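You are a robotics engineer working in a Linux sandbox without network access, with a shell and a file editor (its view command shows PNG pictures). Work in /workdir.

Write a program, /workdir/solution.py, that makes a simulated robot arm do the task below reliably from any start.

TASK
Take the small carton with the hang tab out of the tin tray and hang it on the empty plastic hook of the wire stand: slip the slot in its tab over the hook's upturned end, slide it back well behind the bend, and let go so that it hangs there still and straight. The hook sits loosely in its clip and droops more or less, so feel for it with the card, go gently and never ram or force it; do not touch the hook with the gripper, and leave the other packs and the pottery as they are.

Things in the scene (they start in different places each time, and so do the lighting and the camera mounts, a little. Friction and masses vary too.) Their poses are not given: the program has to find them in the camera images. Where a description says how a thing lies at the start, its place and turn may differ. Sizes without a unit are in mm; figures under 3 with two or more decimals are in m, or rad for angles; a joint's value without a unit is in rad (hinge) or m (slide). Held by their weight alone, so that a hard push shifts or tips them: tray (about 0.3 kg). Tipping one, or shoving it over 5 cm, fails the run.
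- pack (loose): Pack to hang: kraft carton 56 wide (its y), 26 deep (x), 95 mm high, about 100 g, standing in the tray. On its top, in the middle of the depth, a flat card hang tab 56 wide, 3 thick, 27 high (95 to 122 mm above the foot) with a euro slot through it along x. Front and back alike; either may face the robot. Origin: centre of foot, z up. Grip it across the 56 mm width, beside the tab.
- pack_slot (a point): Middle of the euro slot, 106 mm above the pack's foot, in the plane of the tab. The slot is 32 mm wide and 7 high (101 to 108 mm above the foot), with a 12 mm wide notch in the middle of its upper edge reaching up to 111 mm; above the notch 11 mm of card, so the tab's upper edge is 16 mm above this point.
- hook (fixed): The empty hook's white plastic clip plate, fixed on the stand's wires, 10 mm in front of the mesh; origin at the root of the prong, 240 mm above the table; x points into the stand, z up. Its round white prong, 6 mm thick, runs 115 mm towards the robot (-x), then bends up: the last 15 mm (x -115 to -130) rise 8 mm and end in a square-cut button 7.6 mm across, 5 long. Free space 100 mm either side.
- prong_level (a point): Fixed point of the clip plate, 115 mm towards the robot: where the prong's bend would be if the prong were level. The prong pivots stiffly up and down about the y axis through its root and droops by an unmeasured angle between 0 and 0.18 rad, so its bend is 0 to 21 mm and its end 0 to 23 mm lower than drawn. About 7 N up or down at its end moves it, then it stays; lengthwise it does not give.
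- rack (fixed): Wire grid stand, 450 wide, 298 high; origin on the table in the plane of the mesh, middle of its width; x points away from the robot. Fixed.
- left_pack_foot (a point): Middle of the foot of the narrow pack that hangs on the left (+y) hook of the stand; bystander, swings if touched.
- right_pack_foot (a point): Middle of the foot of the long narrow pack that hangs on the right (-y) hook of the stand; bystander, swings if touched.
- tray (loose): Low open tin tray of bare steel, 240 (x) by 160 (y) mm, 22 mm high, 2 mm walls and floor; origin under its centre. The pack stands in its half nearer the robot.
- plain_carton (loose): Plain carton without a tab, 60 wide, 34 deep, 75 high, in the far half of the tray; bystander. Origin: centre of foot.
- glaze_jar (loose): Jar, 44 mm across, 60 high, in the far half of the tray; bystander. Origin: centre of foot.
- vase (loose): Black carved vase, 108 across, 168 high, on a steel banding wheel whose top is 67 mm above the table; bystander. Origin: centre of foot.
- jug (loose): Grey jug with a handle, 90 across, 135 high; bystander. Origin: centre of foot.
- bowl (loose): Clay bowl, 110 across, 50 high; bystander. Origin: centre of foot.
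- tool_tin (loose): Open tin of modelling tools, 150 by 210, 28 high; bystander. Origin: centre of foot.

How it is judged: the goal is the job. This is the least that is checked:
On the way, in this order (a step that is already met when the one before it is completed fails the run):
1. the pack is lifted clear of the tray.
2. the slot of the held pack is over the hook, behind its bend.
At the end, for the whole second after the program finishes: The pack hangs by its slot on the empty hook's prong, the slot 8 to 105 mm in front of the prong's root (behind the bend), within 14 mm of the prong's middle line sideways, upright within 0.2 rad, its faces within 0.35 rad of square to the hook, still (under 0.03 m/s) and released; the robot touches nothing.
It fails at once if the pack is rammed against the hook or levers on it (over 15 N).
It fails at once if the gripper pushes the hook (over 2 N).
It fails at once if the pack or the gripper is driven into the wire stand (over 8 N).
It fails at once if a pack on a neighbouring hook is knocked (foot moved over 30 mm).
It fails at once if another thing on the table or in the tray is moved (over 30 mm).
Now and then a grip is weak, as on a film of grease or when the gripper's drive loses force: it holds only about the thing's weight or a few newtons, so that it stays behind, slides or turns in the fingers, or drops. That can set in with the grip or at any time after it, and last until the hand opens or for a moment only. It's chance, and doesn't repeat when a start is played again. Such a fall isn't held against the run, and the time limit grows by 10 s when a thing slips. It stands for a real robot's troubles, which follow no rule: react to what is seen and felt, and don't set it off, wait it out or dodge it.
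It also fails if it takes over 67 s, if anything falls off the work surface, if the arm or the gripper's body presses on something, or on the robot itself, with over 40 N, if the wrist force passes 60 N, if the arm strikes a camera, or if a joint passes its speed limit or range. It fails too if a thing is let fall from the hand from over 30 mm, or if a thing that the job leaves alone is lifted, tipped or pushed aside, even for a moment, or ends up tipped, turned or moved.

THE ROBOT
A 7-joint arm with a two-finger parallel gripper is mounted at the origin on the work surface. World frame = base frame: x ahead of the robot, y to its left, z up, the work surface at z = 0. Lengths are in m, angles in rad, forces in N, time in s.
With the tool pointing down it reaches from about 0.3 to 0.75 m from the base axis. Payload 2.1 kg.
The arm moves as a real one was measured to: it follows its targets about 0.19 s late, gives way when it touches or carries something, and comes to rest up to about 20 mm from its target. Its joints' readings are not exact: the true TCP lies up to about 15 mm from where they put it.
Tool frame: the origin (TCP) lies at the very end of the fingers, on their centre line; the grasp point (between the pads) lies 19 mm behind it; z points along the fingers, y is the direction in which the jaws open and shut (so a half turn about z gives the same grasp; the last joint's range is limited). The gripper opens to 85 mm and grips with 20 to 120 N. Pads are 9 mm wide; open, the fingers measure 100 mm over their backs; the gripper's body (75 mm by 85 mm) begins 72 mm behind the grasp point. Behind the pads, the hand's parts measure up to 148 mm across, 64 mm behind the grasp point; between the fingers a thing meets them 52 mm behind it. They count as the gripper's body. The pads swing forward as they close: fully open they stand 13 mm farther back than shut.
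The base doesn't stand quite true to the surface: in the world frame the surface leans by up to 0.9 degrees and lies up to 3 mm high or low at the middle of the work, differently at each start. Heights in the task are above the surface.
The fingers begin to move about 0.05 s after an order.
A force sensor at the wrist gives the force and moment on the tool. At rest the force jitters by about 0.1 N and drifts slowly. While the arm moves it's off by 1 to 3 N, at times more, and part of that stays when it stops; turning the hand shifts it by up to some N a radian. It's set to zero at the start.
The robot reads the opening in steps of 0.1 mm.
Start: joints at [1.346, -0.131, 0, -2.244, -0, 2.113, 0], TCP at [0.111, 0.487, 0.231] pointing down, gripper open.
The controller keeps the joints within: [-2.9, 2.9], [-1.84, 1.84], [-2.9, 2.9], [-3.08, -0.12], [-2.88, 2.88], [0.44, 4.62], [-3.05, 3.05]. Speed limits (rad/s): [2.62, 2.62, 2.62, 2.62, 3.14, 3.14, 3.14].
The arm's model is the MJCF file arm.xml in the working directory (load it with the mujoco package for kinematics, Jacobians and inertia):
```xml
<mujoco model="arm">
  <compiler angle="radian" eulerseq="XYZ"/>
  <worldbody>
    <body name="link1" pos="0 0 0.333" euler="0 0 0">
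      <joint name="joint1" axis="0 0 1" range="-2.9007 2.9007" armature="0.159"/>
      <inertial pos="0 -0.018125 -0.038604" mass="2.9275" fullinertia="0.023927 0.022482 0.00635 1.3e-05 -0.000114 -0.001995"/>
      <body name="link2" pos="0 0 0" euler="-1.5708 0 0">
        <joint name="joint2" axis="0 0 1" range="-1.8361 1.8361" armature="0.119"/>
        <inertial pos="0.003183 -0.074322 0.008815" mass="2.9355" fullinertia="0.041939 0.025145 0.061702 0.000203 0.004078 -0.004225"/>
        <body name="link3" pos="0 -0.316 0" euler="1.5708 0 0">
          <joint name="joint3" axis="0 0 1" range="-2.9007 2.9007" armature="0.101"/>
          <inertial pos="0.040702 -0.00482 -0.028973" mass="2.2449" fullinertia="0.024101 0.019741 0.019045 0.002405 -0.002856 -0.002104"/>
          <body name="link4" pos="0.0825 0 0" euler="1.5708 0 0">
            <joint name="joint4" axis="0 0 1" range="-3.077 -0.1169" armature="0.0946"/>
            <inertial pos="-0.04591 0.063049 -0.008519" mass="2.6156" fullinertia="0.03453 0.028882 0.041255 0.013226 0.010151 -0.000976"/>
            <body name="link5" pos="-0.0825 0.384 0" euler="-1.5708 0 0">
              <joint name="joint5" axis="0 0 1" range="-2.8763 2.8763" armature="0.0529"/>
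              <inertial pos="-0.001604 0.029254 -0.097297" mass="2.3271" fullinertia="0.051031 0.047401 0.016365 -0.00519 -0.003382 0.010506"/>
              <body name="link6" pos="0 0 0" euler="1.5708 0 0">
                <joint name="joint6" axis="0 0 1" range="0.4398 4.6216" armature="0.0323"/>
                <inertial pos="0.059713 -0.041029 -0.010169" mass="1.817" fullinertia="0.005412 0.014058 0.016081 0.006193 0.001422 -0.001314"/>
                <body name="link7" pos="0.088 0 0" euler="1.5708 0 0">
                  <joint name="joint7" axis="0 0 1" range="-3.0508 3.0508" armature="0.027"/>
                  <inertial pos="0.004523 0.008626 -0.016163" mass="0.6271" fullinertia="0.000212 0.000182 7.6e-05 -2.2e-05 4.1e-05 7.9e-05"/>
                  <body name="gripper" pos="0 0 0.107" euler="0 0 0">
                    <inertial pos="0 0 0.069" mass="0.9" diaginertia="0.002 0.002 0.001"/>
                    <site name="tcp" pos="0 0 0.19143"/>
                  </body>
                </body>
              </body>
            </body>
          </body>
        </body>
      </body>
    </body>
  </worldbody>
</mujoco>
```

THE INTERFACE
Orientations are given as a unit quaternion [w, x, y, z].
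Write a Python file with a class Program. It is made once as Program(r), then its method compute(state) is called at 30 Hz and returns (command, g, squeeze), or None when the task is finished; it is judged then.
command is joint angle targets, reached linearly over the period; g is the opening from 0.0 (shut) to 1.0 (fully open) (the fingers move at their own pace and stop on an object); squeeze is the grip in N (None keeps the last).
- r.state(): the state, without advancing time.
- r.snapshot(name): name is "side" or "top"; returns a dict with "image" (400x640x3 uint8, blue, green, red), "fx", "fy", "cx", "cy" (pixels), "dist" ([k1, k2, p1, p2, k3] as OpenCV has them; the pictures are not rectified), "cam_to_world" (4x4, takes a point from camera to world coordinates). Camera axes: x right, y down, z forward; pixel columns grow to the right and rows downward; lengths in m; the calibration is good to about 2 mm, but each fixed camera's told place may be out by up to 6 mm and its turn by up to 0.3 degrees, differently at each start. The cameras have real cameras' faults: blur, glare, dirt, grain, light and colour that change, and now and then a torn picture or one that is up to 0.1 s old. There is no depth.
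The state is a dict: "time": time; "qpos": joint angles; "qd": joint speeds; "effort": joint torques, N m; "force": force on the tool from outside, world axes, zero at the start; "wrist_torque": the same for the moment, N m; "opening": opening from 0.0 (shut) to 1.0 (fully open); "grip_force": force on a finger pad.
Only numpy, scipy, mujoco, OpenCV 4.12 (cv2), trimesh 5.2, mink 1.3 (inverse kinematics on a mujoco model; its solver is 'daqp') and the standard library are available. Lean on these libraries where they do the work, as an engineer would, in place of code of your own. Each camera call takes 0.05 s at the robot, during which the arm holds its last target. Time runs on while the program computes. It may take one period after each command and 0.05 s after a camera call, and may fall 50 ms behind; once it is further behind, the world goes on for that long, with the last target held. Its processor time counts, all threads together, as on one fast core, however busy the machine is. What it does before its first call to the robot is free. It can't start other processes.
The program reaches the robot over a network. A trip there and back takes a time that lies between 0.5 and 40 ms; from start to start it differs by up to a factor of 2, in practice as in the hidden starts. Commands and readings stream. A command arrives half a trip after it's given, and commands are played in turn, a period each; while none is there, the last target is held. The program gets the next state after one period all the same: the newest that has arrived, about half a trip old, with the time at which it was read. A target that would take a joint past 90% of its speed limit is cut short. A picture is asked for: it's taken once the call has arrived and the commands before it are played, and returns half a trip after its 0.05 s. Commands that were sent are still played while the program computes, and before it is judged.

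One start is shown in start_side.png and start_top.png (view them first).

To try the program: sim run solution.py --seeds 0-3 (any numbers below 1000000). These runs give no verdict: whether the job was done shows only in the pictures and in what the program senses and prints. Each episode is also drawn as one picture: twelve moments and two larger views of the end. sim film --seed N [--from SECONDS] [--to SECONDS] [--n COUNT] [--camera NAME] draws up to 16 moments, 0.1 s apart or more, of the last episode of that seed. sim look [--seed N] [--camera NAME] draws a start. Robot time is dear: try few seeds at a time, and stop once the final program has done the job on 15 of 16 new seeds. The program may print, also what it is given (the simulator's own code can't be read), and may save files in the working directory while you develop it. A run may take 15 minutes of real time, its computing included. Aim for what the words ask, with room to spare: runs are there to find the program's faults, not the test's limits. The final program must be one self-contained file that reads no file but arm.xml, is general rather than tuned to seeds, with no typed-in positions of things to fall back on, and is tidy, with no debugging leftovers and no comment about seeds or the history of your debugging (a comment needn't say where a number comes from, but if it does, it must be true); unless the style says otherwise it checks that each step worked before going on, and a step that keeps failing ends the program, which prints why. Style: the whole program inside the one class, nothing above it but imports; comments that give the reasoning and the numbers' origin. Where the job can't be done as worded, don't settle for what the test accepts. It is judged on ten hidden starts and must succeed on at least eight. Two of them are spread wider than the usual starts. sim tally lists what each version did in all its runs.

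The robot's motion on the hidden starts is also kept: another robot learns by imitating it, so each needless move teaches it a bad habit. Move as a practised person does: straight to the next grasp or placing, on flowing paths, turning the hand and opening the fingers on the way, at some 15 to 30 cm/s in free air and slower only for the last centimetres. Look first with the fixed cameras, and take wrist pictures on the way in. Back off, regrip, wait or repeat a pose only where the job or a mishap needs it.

```bash
cd /workdir; ls -la; sim --help; cat arm.xml | head -5; nproc
```

View /workdir/start_side.png

View /workdir/start_top.png

```text
total 752
drwxr-xr-x  3 agent agent   4096 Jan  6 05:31 .
drwxr-xr-x 23 root  root    4096 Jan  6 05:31 ..
-rw-r--r--  1 agent agent   2520 Jan  1  1970 arm.xml
drwxr-xr-x  2 agent agent   4096 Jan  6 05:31 pics
-rw-r--r--  1 agent agent 325012 Jan  1  1970 start_side.png
-rw-r--r--  1 agent agent 423023 Jan  1  1970 start_top.png
usage: sim [-h] {run,look,film,tally} ...

positional arguments:
  {run,look,film,tally}

options:
  -h, --help            show this help message and exit
<mujoco model="arm">
  <compiler angle="radian" eulerseq="XYZ"/>
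  <worldbody>
    <body name="link1" pos="0 0 0.333" euler="0 0 0">
      <joint name="joint1" axis="0 0 1" range="-2.9007 2.9007" armature="0.159"/>
4
```

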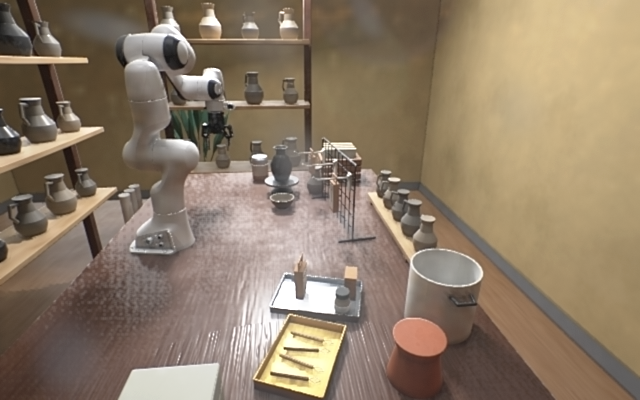

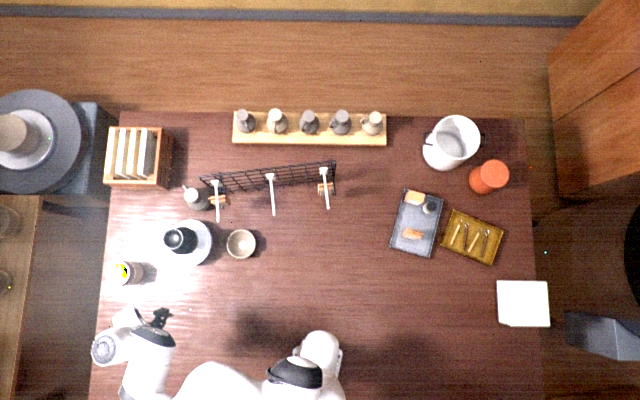

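```bash
cd /workdir; for c in run look film tally; do sim $c --help; done; ls pics; sim tally; python -c "import matplotlib; print(matplotlib.__version__)"; which sim; pip list 2>/dev/null
```

```text
usage: sim run [-h] [--seeds SEEDS] [--film] program

positional arguments:
  program

options:
  -h, --help     show this help message and exit
  --seeds SEEDS
  --film
usage: sim look [-h] [--seed SEED] [--camera CAMERA]

options:
  -h, --help       show this help message and exit
  --seed SEED
  --camera CAMERA
usage: sim film [-h] [--seed SEED] [--from START] [--to STOP] [--n N]
                [--camera CAMERA]

options:
  -h, --help       show this help message and exit
  --seed SEED
  --from START
  --to STOP
  --n N
  --camera CAMERA
usage: sim tally [-h] [program]

positional arguments:
  program

options:
  -h, --help  show this help message and exit
no runs yet
/bin/sim
Traceback (most recent call last):
  File "<string>", line 1, in <module>
    import matplotlib; print(matplotlib.__version__)
    ^^^^^^^^^^^^^^^^^
ModuleNotFoundError: No module named 'matplotlib'
```

```bash
cd /workdir; for s in 0 1 2; do sim look --seed $s; done; ls -la pics; python -c "
import cv2
for n in ['side','top']:
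    im=cv2.imread(f'start_{n}.png'); print(im.shape)
s=cv2.imread('start_side.png');t=cv2.imread('start_top.png')
a=cv2.resize(s[120:330,240:400],None,fx=5,fy=5,interpolation=cv2.INTER_CUBIC)
b=cv2.resize(t[140:280,180:460],None,fx=5,fy=5,interpolation=cv2.INTER_CUBIC)
cv2.imwrite('/tmp/a.png',a);cv2.imwrite('/tmp/b.png',b)"
```

View /tmp/a.png

View /tmp/b.png

```text
picture: /workdir/pics/look_1.png
picture: /workdir/pics/look_2.png
picture: /workdir/pics/look_3.png
total 972
drwxr-xr-x 2 agent agent   4096 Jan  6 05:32 .
drwxr-xr-x 3 agent agent   4096 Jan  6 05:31 ..
-rw-r--r-- 1 agent agent 329201 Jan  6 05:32 look_1.png
-rw-r--r-- 1 agent agent 323868 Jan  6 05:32 look_2.png
-rw-r--r-- 1 agent agent 324658 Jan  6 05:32 look_3.png
(400, 640, 3)
(400, 640, 3)
```

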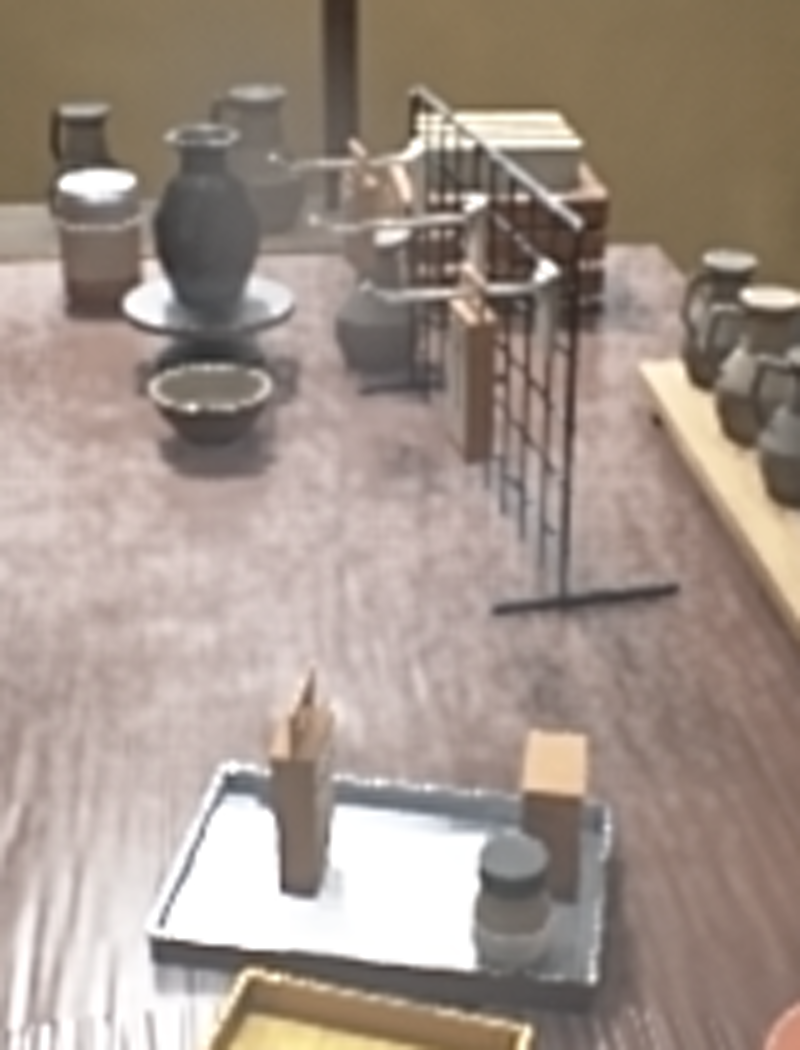

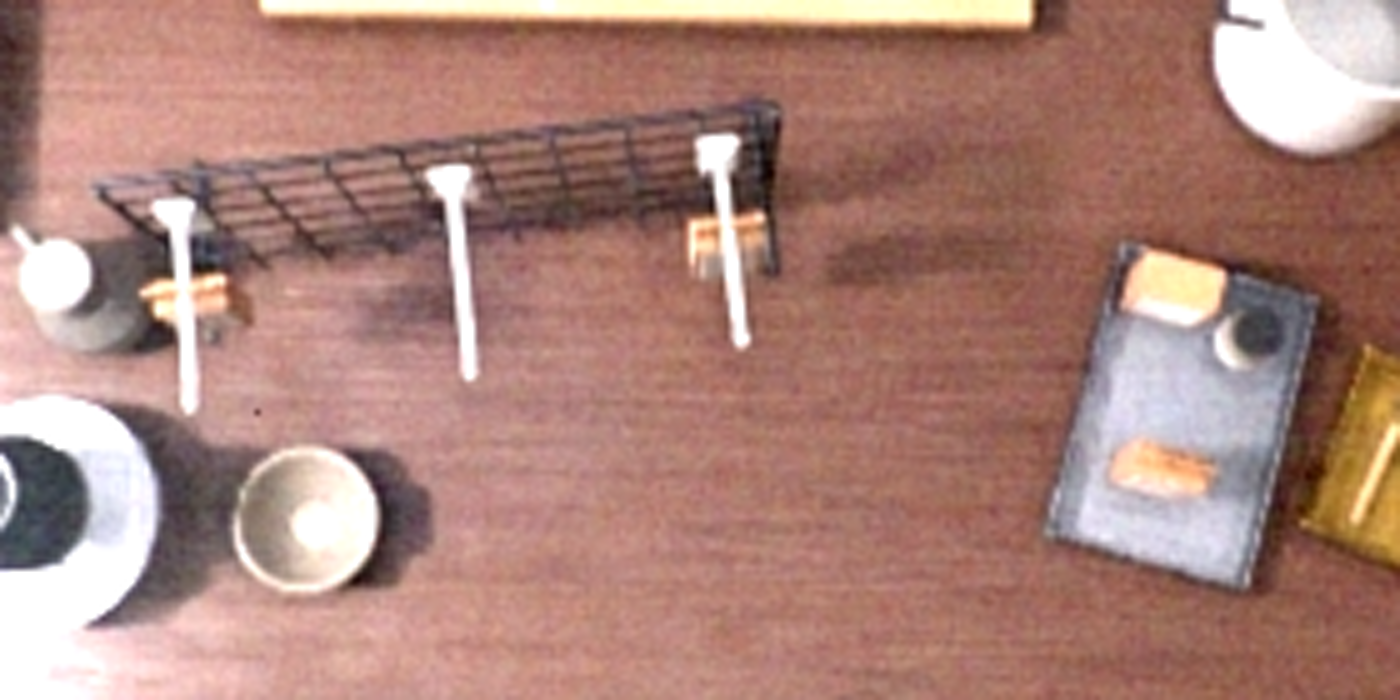

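```bash
cd /workdir; mkdir -p dev data; cat > dev/grab.py <<'E'
import numpy as np, pickle, os, time
class Program:
    def __init__(s,r):
        s.r=r
        d={'state':r.state(),'side':[],'top':[]}
        for i in range(4):
            for n in ('side','top'): d[n].append(r.snapshot(n))
        print(r.state())
        for n in ('side','top'):
            print({k:v for k,v in d[n][0].items() if k!='image'})
        pickle.dump(d,open('data/g_%d.pkl'%int(time.time()*1000),'wb'))
    def compute(s,st): return None
E
time sim run dev/grab.py --seeds 0-1; ls data pics
```

```text
seed 0: ran (1.83 s)
  peaks (forces smoothed over 0.04 s; joint_speed as a share of its limit): {'wrist_N': 0.04, 'joint_speed': 0.0}
  printed:
    {'time': 0.525, 'qpos': array([ 1.34600421e+00, -1.29438095e-01,  5.59308010e-06, -2.24913613e+00,
            2.16597863e-05,  2.11216770e+00,  1.58139163e-05]), 'qd': array([-0.00244679, -0.00104913, -0.00021053, -0.00033703,  0.00017923,
           -0.00103386, -0.00037979]), 'effort': array([-7.17828077e-02, -2.73395873e+01, -2.31586785e-01,  2.39358794e+01,
            6.26128570e-01,  2.59624548e+00, -2.40269280e-03]), 'force': array([-0.03222708, -0.07216042, -0.10578874]), 'wrist_torque': array([-0.00823783,  0.01058426,  0.00179369]), 'grip_force': 0.0, 'opening': 0.9996955503512881}
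    {'fx': 355.4888888888889, 'fy': 355.4888888888889, 'cx': 319.5, 'cy': 199.5, 'dist': array([-0.05,  0.06,  0.  ,  0.  ,  0.  ]), 'cam_to_world': array([[ 0.99287516, -0.03719136,  0.1132065 ,  0.39679094],
           [-0.11892635, -0.36864566,  0.92193107, -1.20254204],
           [ 0.00744522, -0.9288257 , -0.37044215,  0.63154223],
           [ 0.        ,  0.        ,  0.        ,  1.        ]])}
    {'fx': 390.7, 'fy': 390.15, 'cx': 324.14, 'cy': 202.49, 'dist': array([-0.05513,  0.06234, -0.00062,  0.00087, -0.02063]), 'cam_to_world': array([[-0.00730017, -0.98378142,  0.17922285,  0.29151512],
           [-0.99994721,  0.00847773,  0.00580531, -0.03524945],
           [-0.00723056, -0.17917101, -0.98379138,  1.51447556],
           [ 0.        ,  0.        ,  0.        ,  1.        ]])}
seed 1: ran (1.77 s)
  peaks (forces smoothed over 0.04 s; joint_speed as a share of its limit): {'wrist_N': 0.05, 'joint_speed': 0.0}
  printed:
    {'time': 0.475, 'qpos': array([ 1.34601442e+00, -1.29443203e-01, -1.18927523e-05, -2.24908211e+00,
           -6.81319869e-06,  2.11215687e+00,  4.57167721e-05]), 'qd': array([ 0.00032782, -0.00091655, -0.00126544,  0.0015009 , -0.00261894,
           -0.00094033, -0.00021791]), 'effort': array([ -0.34642822, -26.95867638,  -0.54868109,  24.00526079,
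             0.67892017,   2.6691779 ,   0.05882107]), 'force': array([-0.01135052,  0.01746181,  0.0149715 ]), 'wrist_torque': array([ 0.0108904 , -0.00687514, -0.00157609]), 'grip_force': 0.0, 'opening': 0.9996955503512881}
    {'fx': 355.4888888888889, 'fy': 355.4888888888889, 'cx': 319.5, 'cy': 199.5, 'dist': array([-0.05,  0.06,  0.  ,  0.  ,  0.  ]), 'cam_to_world': array([[ 0.99049478, -0.08668348,  0.10679918,  0.40432537],
           [-0.13217766, -0.38494023,  0.91342766, -1.18236111],
           [-0.03806779, -0.91886179, -0.39273891,  0.65560001],
           [ 0.        ,  0.        ,  0.        ,  1.        ]])}
    {'fx': 390.7, 'fy': 390.15, 'cx': 324.14, 'cy': 202.49, 'dist': array([-0.05513,  0.06234, -0.00062,  0.00087, -0.02063]), 'cam_to_world': array([[-1.99015492e-02, -9.84553807e-01,  1.73947490e-01,
             2.92681542e-01],
           [-9.99793292e-01,  2.03216722e-02,  6.34353870e-04,
            -1.07707445e-02],
           [-4.15945939e-03, -1.73898910e-01, -9.84754725e-01,
             1.53586836e+00],
           [ 0.00000000e+00,  0.00000000e+00,  0.00000000e+00,
             1.00000000e+00]])}
2 run
data:
g_1799213584538.pkl
g_1799213584559.pkl

pics:
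look_1.png
look_2.png
look_3.png

real	0m9.677s
user	0m0.058s
sys	0m0.009s
```

```bash
cd /workdir; rm data/*; cat > dev/grab.py <<'E'
import numpy as np, pickle
class Program:
    def __init__(s,r):
        d={'state':r.state(),'side':[],'top':[]}
        for i in range(4):
            for n in ('side','top'): d[n].append(r.snapshot(n))
        k='%06d'%int(abs(d['side'][0]['cam_to_world'][0,3])*1e6)
        print('KEY',k)
        pickle.dump(d,open('data/g_%s.pkl'%k,'wb'))
    def compute(s,st): return None
E
sim run dev/grab.py --seeds 0-15 > /tmp/o.txt; python - <<'E'
import re,os,pickle,cv2,numpy as np
t=open('/tmp/o.txt').read()
for s,k in re.findall(r'seed (\d+):.*?KEY (\d+)',t,re.S): os.rename(f'data/g_{k}.pkl',f'data/s{s}.pkl')
for n,(y0,y1,x0,x1) in dict(top=(110,330,130,530),side=(110,360,180,480)).items():
    ims=[pickle.load(open(f'data/s{s}.pkl','rb'))[n][0]['image'][y0:y1,x0:x1] for s in range(16)]
    m=np.vstack([np.hstack(ims[i*4:i*4+4]) for i in range(4)])
    cv2.imwrite(f'/tmp/{n}.png',cv2.resize(m,None,fx=1.25 if n=='top' else 1.5,fy=1.25 if n=='top' else 1.5,interpolation=cv2.INTER_CUBIC))
E
tail -5 /tmp/o.txt
```

View /tmp/top.png

View /tmp/side.png

```text
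seed 15: ran (1.84 s)
  peaks (forces smoothed over 0.04 s; joint_speed as a share of its limit): {'wrist_N': 0.05, 'joint_speed': 0.0}
  printed:
    KEY 389642
16 run
```

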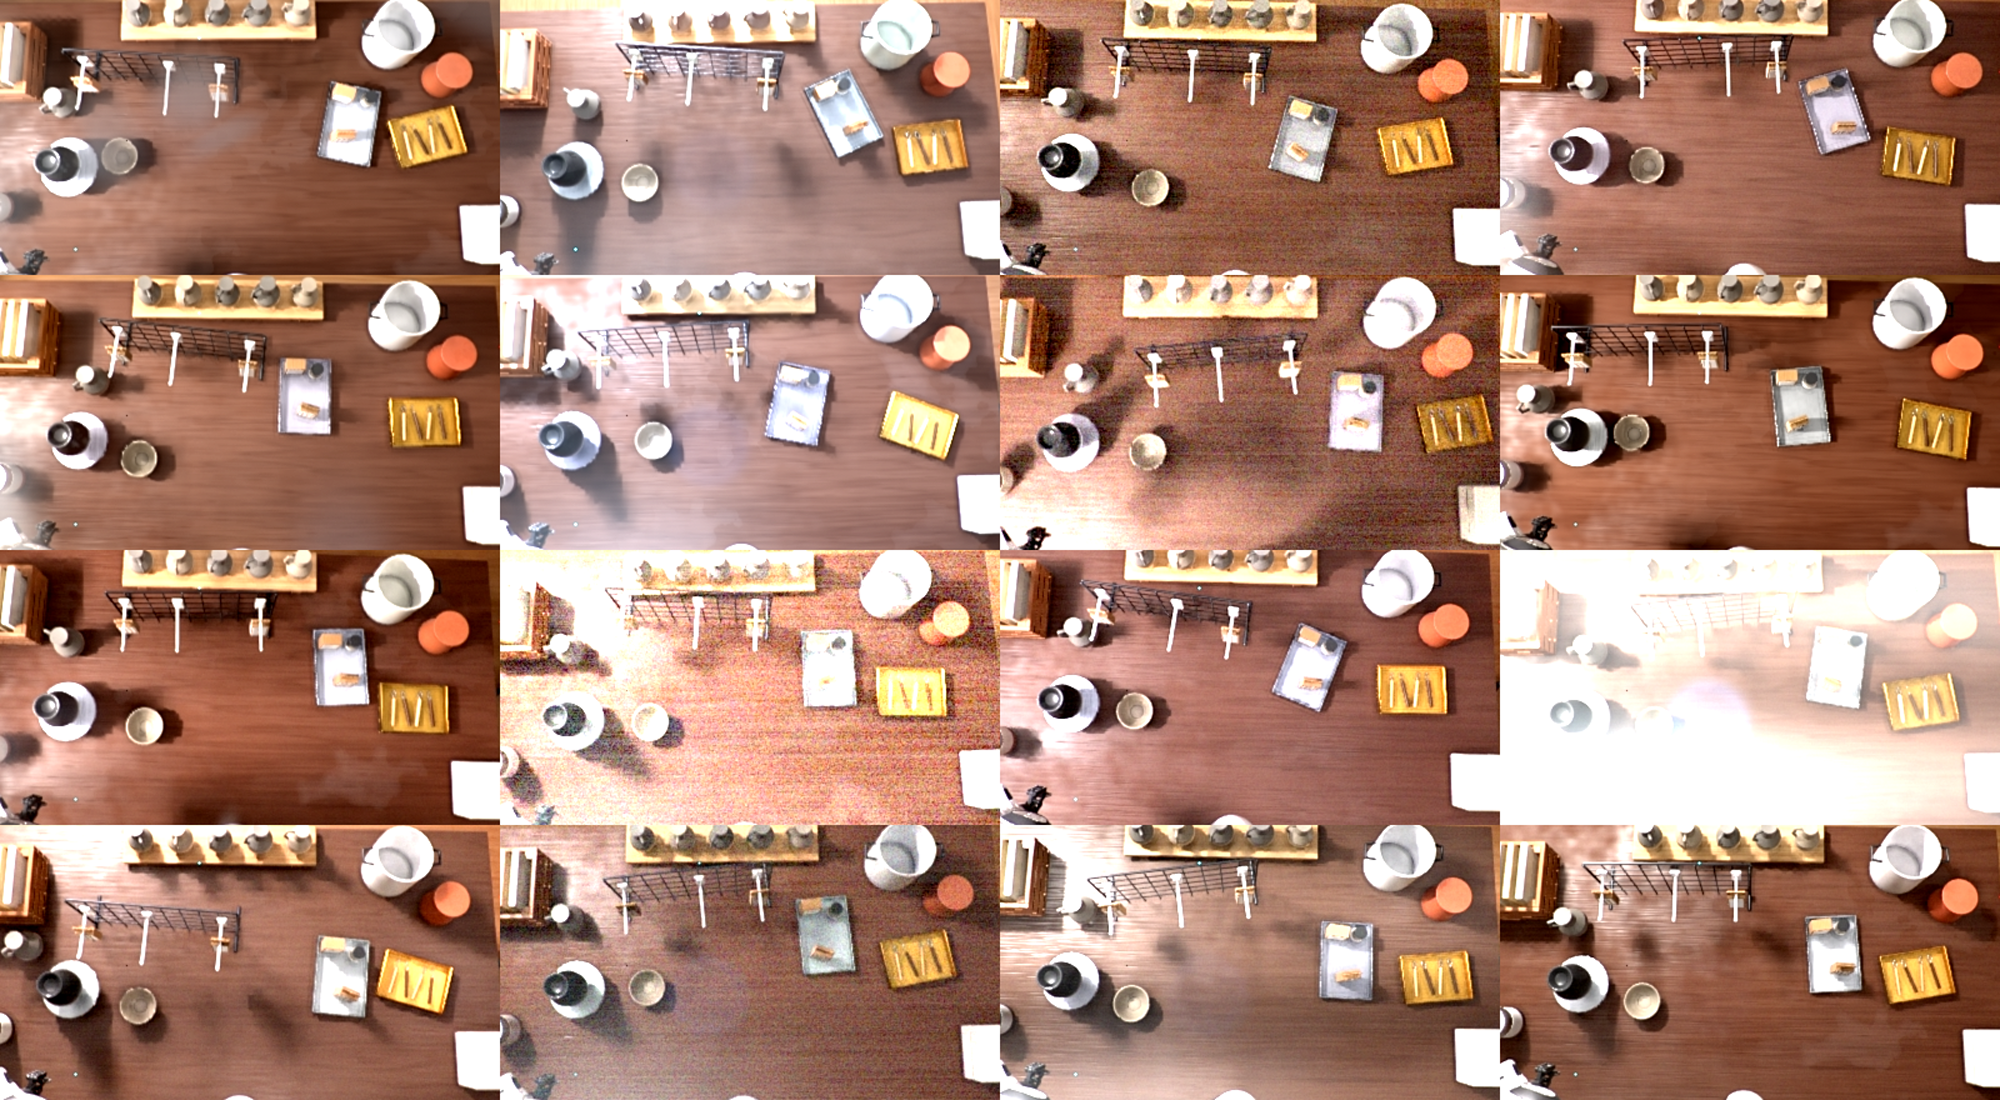

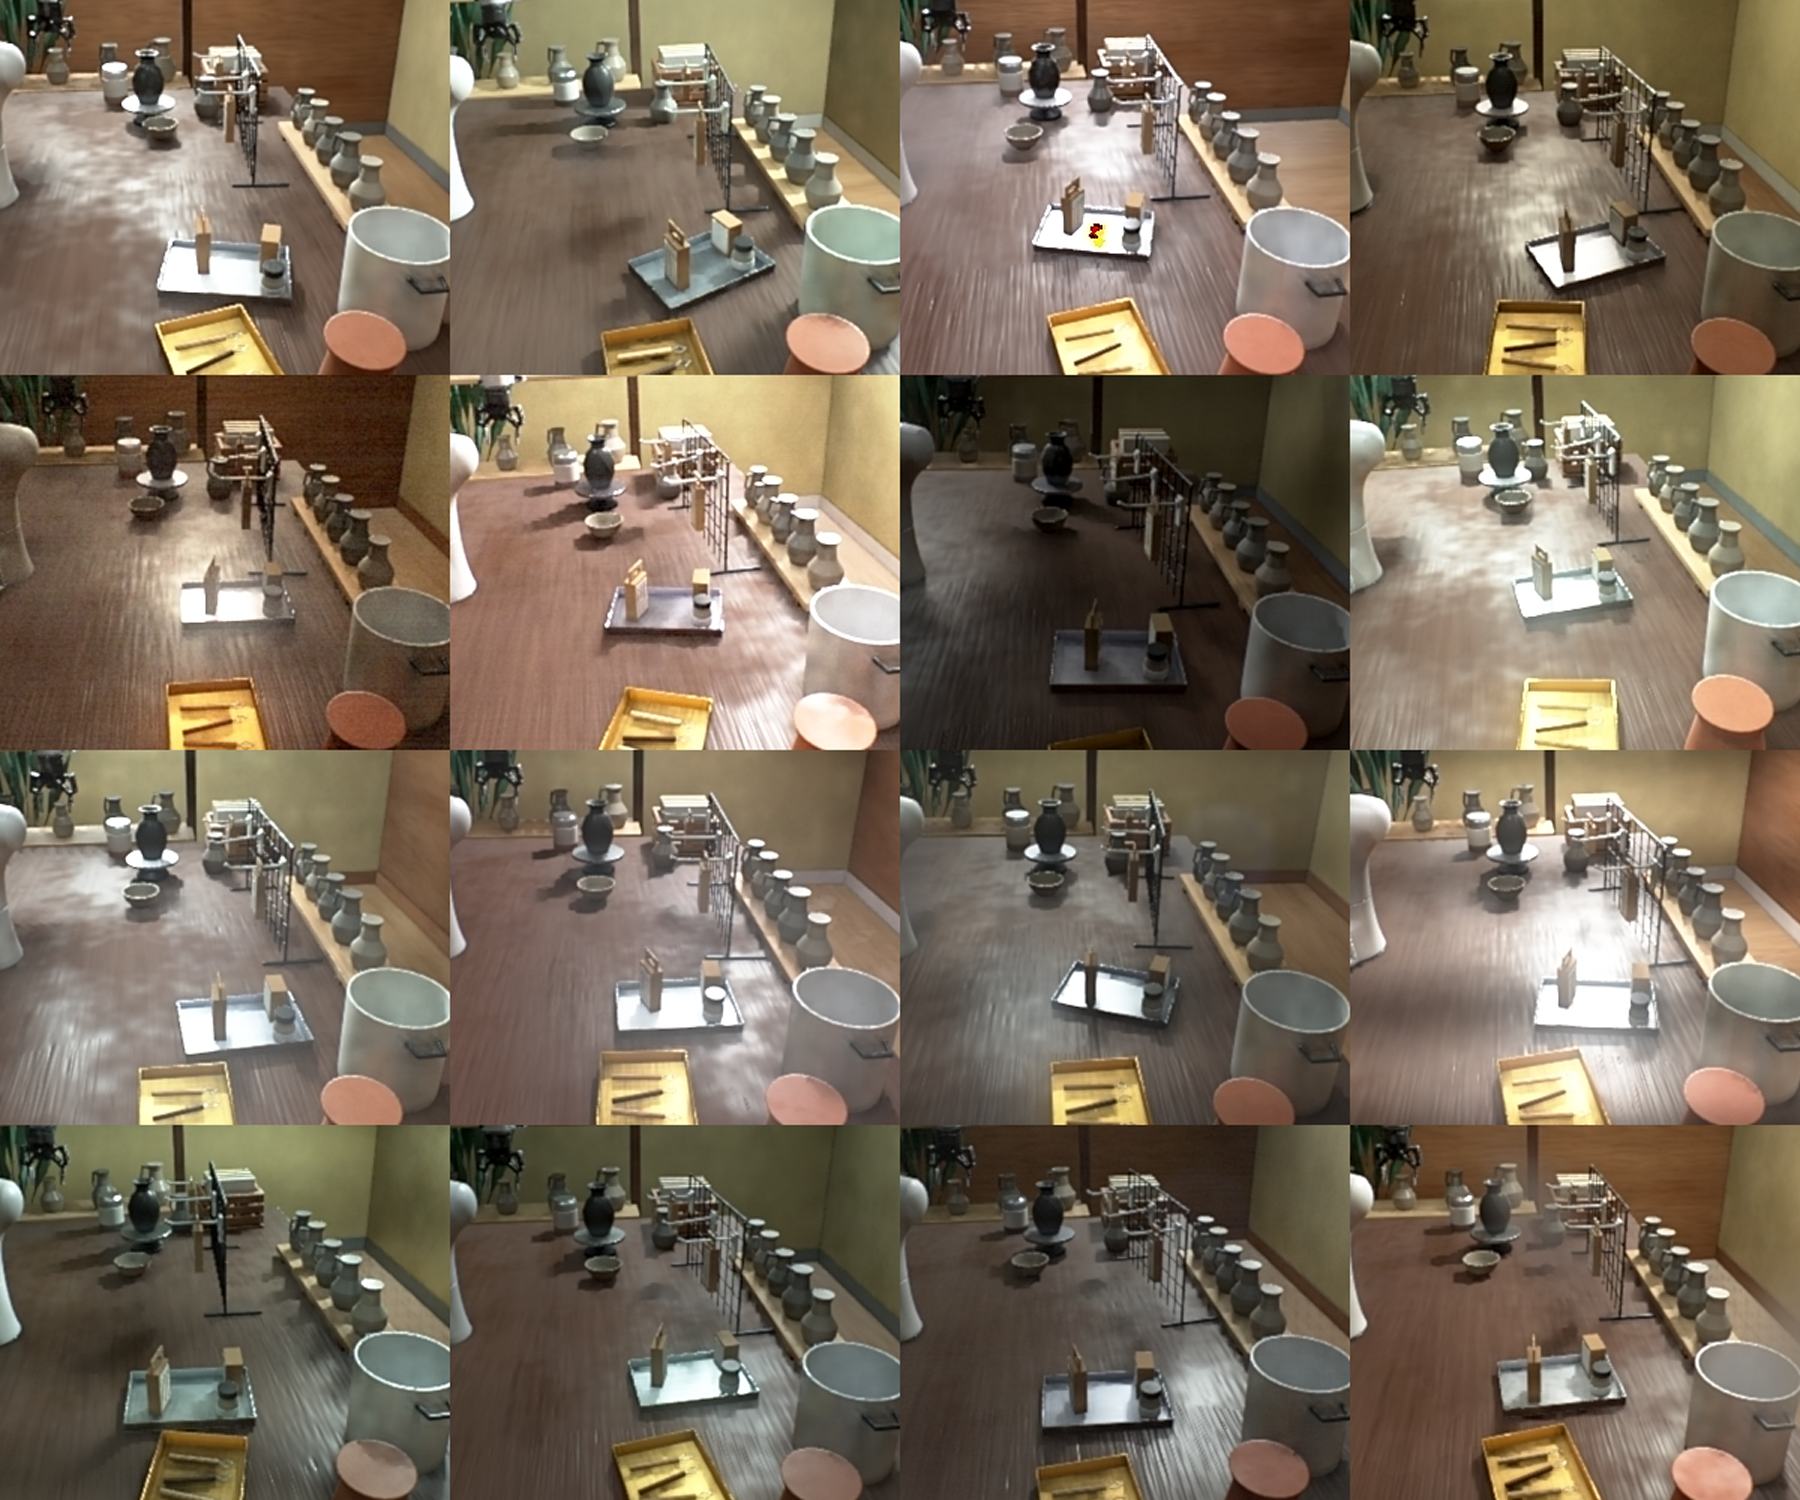

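```bash
cd /workdir; cat > dev/lib.py <<'E'
import numpy as np, cv2, pickle
def load(s): return pickle.load(open(f'/workdir/data/s{s}.pkl','rb'))
def proj(c,P):
    T=c['cam_to_world']; p=(np.asarray(P)-T[:3,3])@T[:3,:3]
    x=p[...,0]/p[...,2]; y=p[...,1]/p[...,2]; k1,k2,p1,p2,k3=c['dist']; r=x*x+y*y
    f=1+r*(k1+r*(k2+r*k3))
    return np.stack([c['fx']*(x*f+2*p1*x*y+p2*(r+2*x*x))+c['cx'],c['fy']*(y*f+p1*(r+2*y*y)+2*p2*x*y)+c['cy']],-1)
def ortho(c,im,z,x0,x1,y0,y1,res):
    X,Y=np.meshgrid(np.arange(x1,x0,-res),np.arange(y1,y0,-res),indexing='ij')
    uv=proj(c,np.stack([X,Y,X*0+z],-1)).astype(np.float32)
    return cv2.remap(im,uv,None,cv2.INTER_CUBIC)
def avg(d,n): return np.mean([s['image'] for s in d[n]],0).astype(np.uint8)
def grid(ims,w):
    ims=list(ims)
    while len(ims)%w: ims.append(ims[0]*0)
    return np.vstack([np.hstack(ims[i:i+w]) for i in range(0,len(ims),w)])
E
cd dev; python - <<'E'
from lib import *
ims=[];p=[]
for s in range(16):
    d=load(s); im=avg(d,'top'); print(s,[int(x['image'].mean()) for x in d['top']],[int(x['image'].mean()) for x in d['side']])
    if s in(9,11): im=(255*(im/255.)**4).astype(np.uint8)
    ims.append(ortho(d['top'][0],im,.24,.42,.78,-.3,.45,.0015))
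    p.append(ortho(d['top'][0],im,.095,.3,.65,-.55,-.15,.001))
cv2.imwrite('/tmp/a.png',grid(ims,4));cv2.imwrite('/tmp/b.png',grid(p,4))
E
```

View /tmp/a.png

View /tmp/b.png

```text
0 [118, 119, 117, 119] [111, 111, 111, 116]
1 [167, 163, 167, 167] [118, 114, 114, 116]
2 [118, 118, 119, 118] [113, 108, 103, 108]
3 [117, 117, 117, 117] [85, 85, 85, 85]
4 [125, 130, 126, 124] [76, 81, 78, 78]
5 [181, 187, 182, 181] [160, 160, 160, 160]
6 [122, 123, 126, 122] [58, 58, 58, 58]
7 [98, 99, 99, 102] [134, 136, 134, 137]
8 [103, 109, 106, 106] [107, 107, 107, 107]
9 [193, 193, 198, 195] [102, 104, 102, 104]
10 [135, 137, 134, 135] [89, 89, 90, 91]
11 [227, 234, 227, 233] [116, 116, 116, 114]
12 [138, 133, 133, 136] [93, 95, 93, 94]
13 [118, 118, 125, 117] [74, 78, 78, 77]
14 [152, 154, 153, 148] [82, 82, 82, 85]
15 [119, 115, 108, 111] [99, 103, 103, 103]
```

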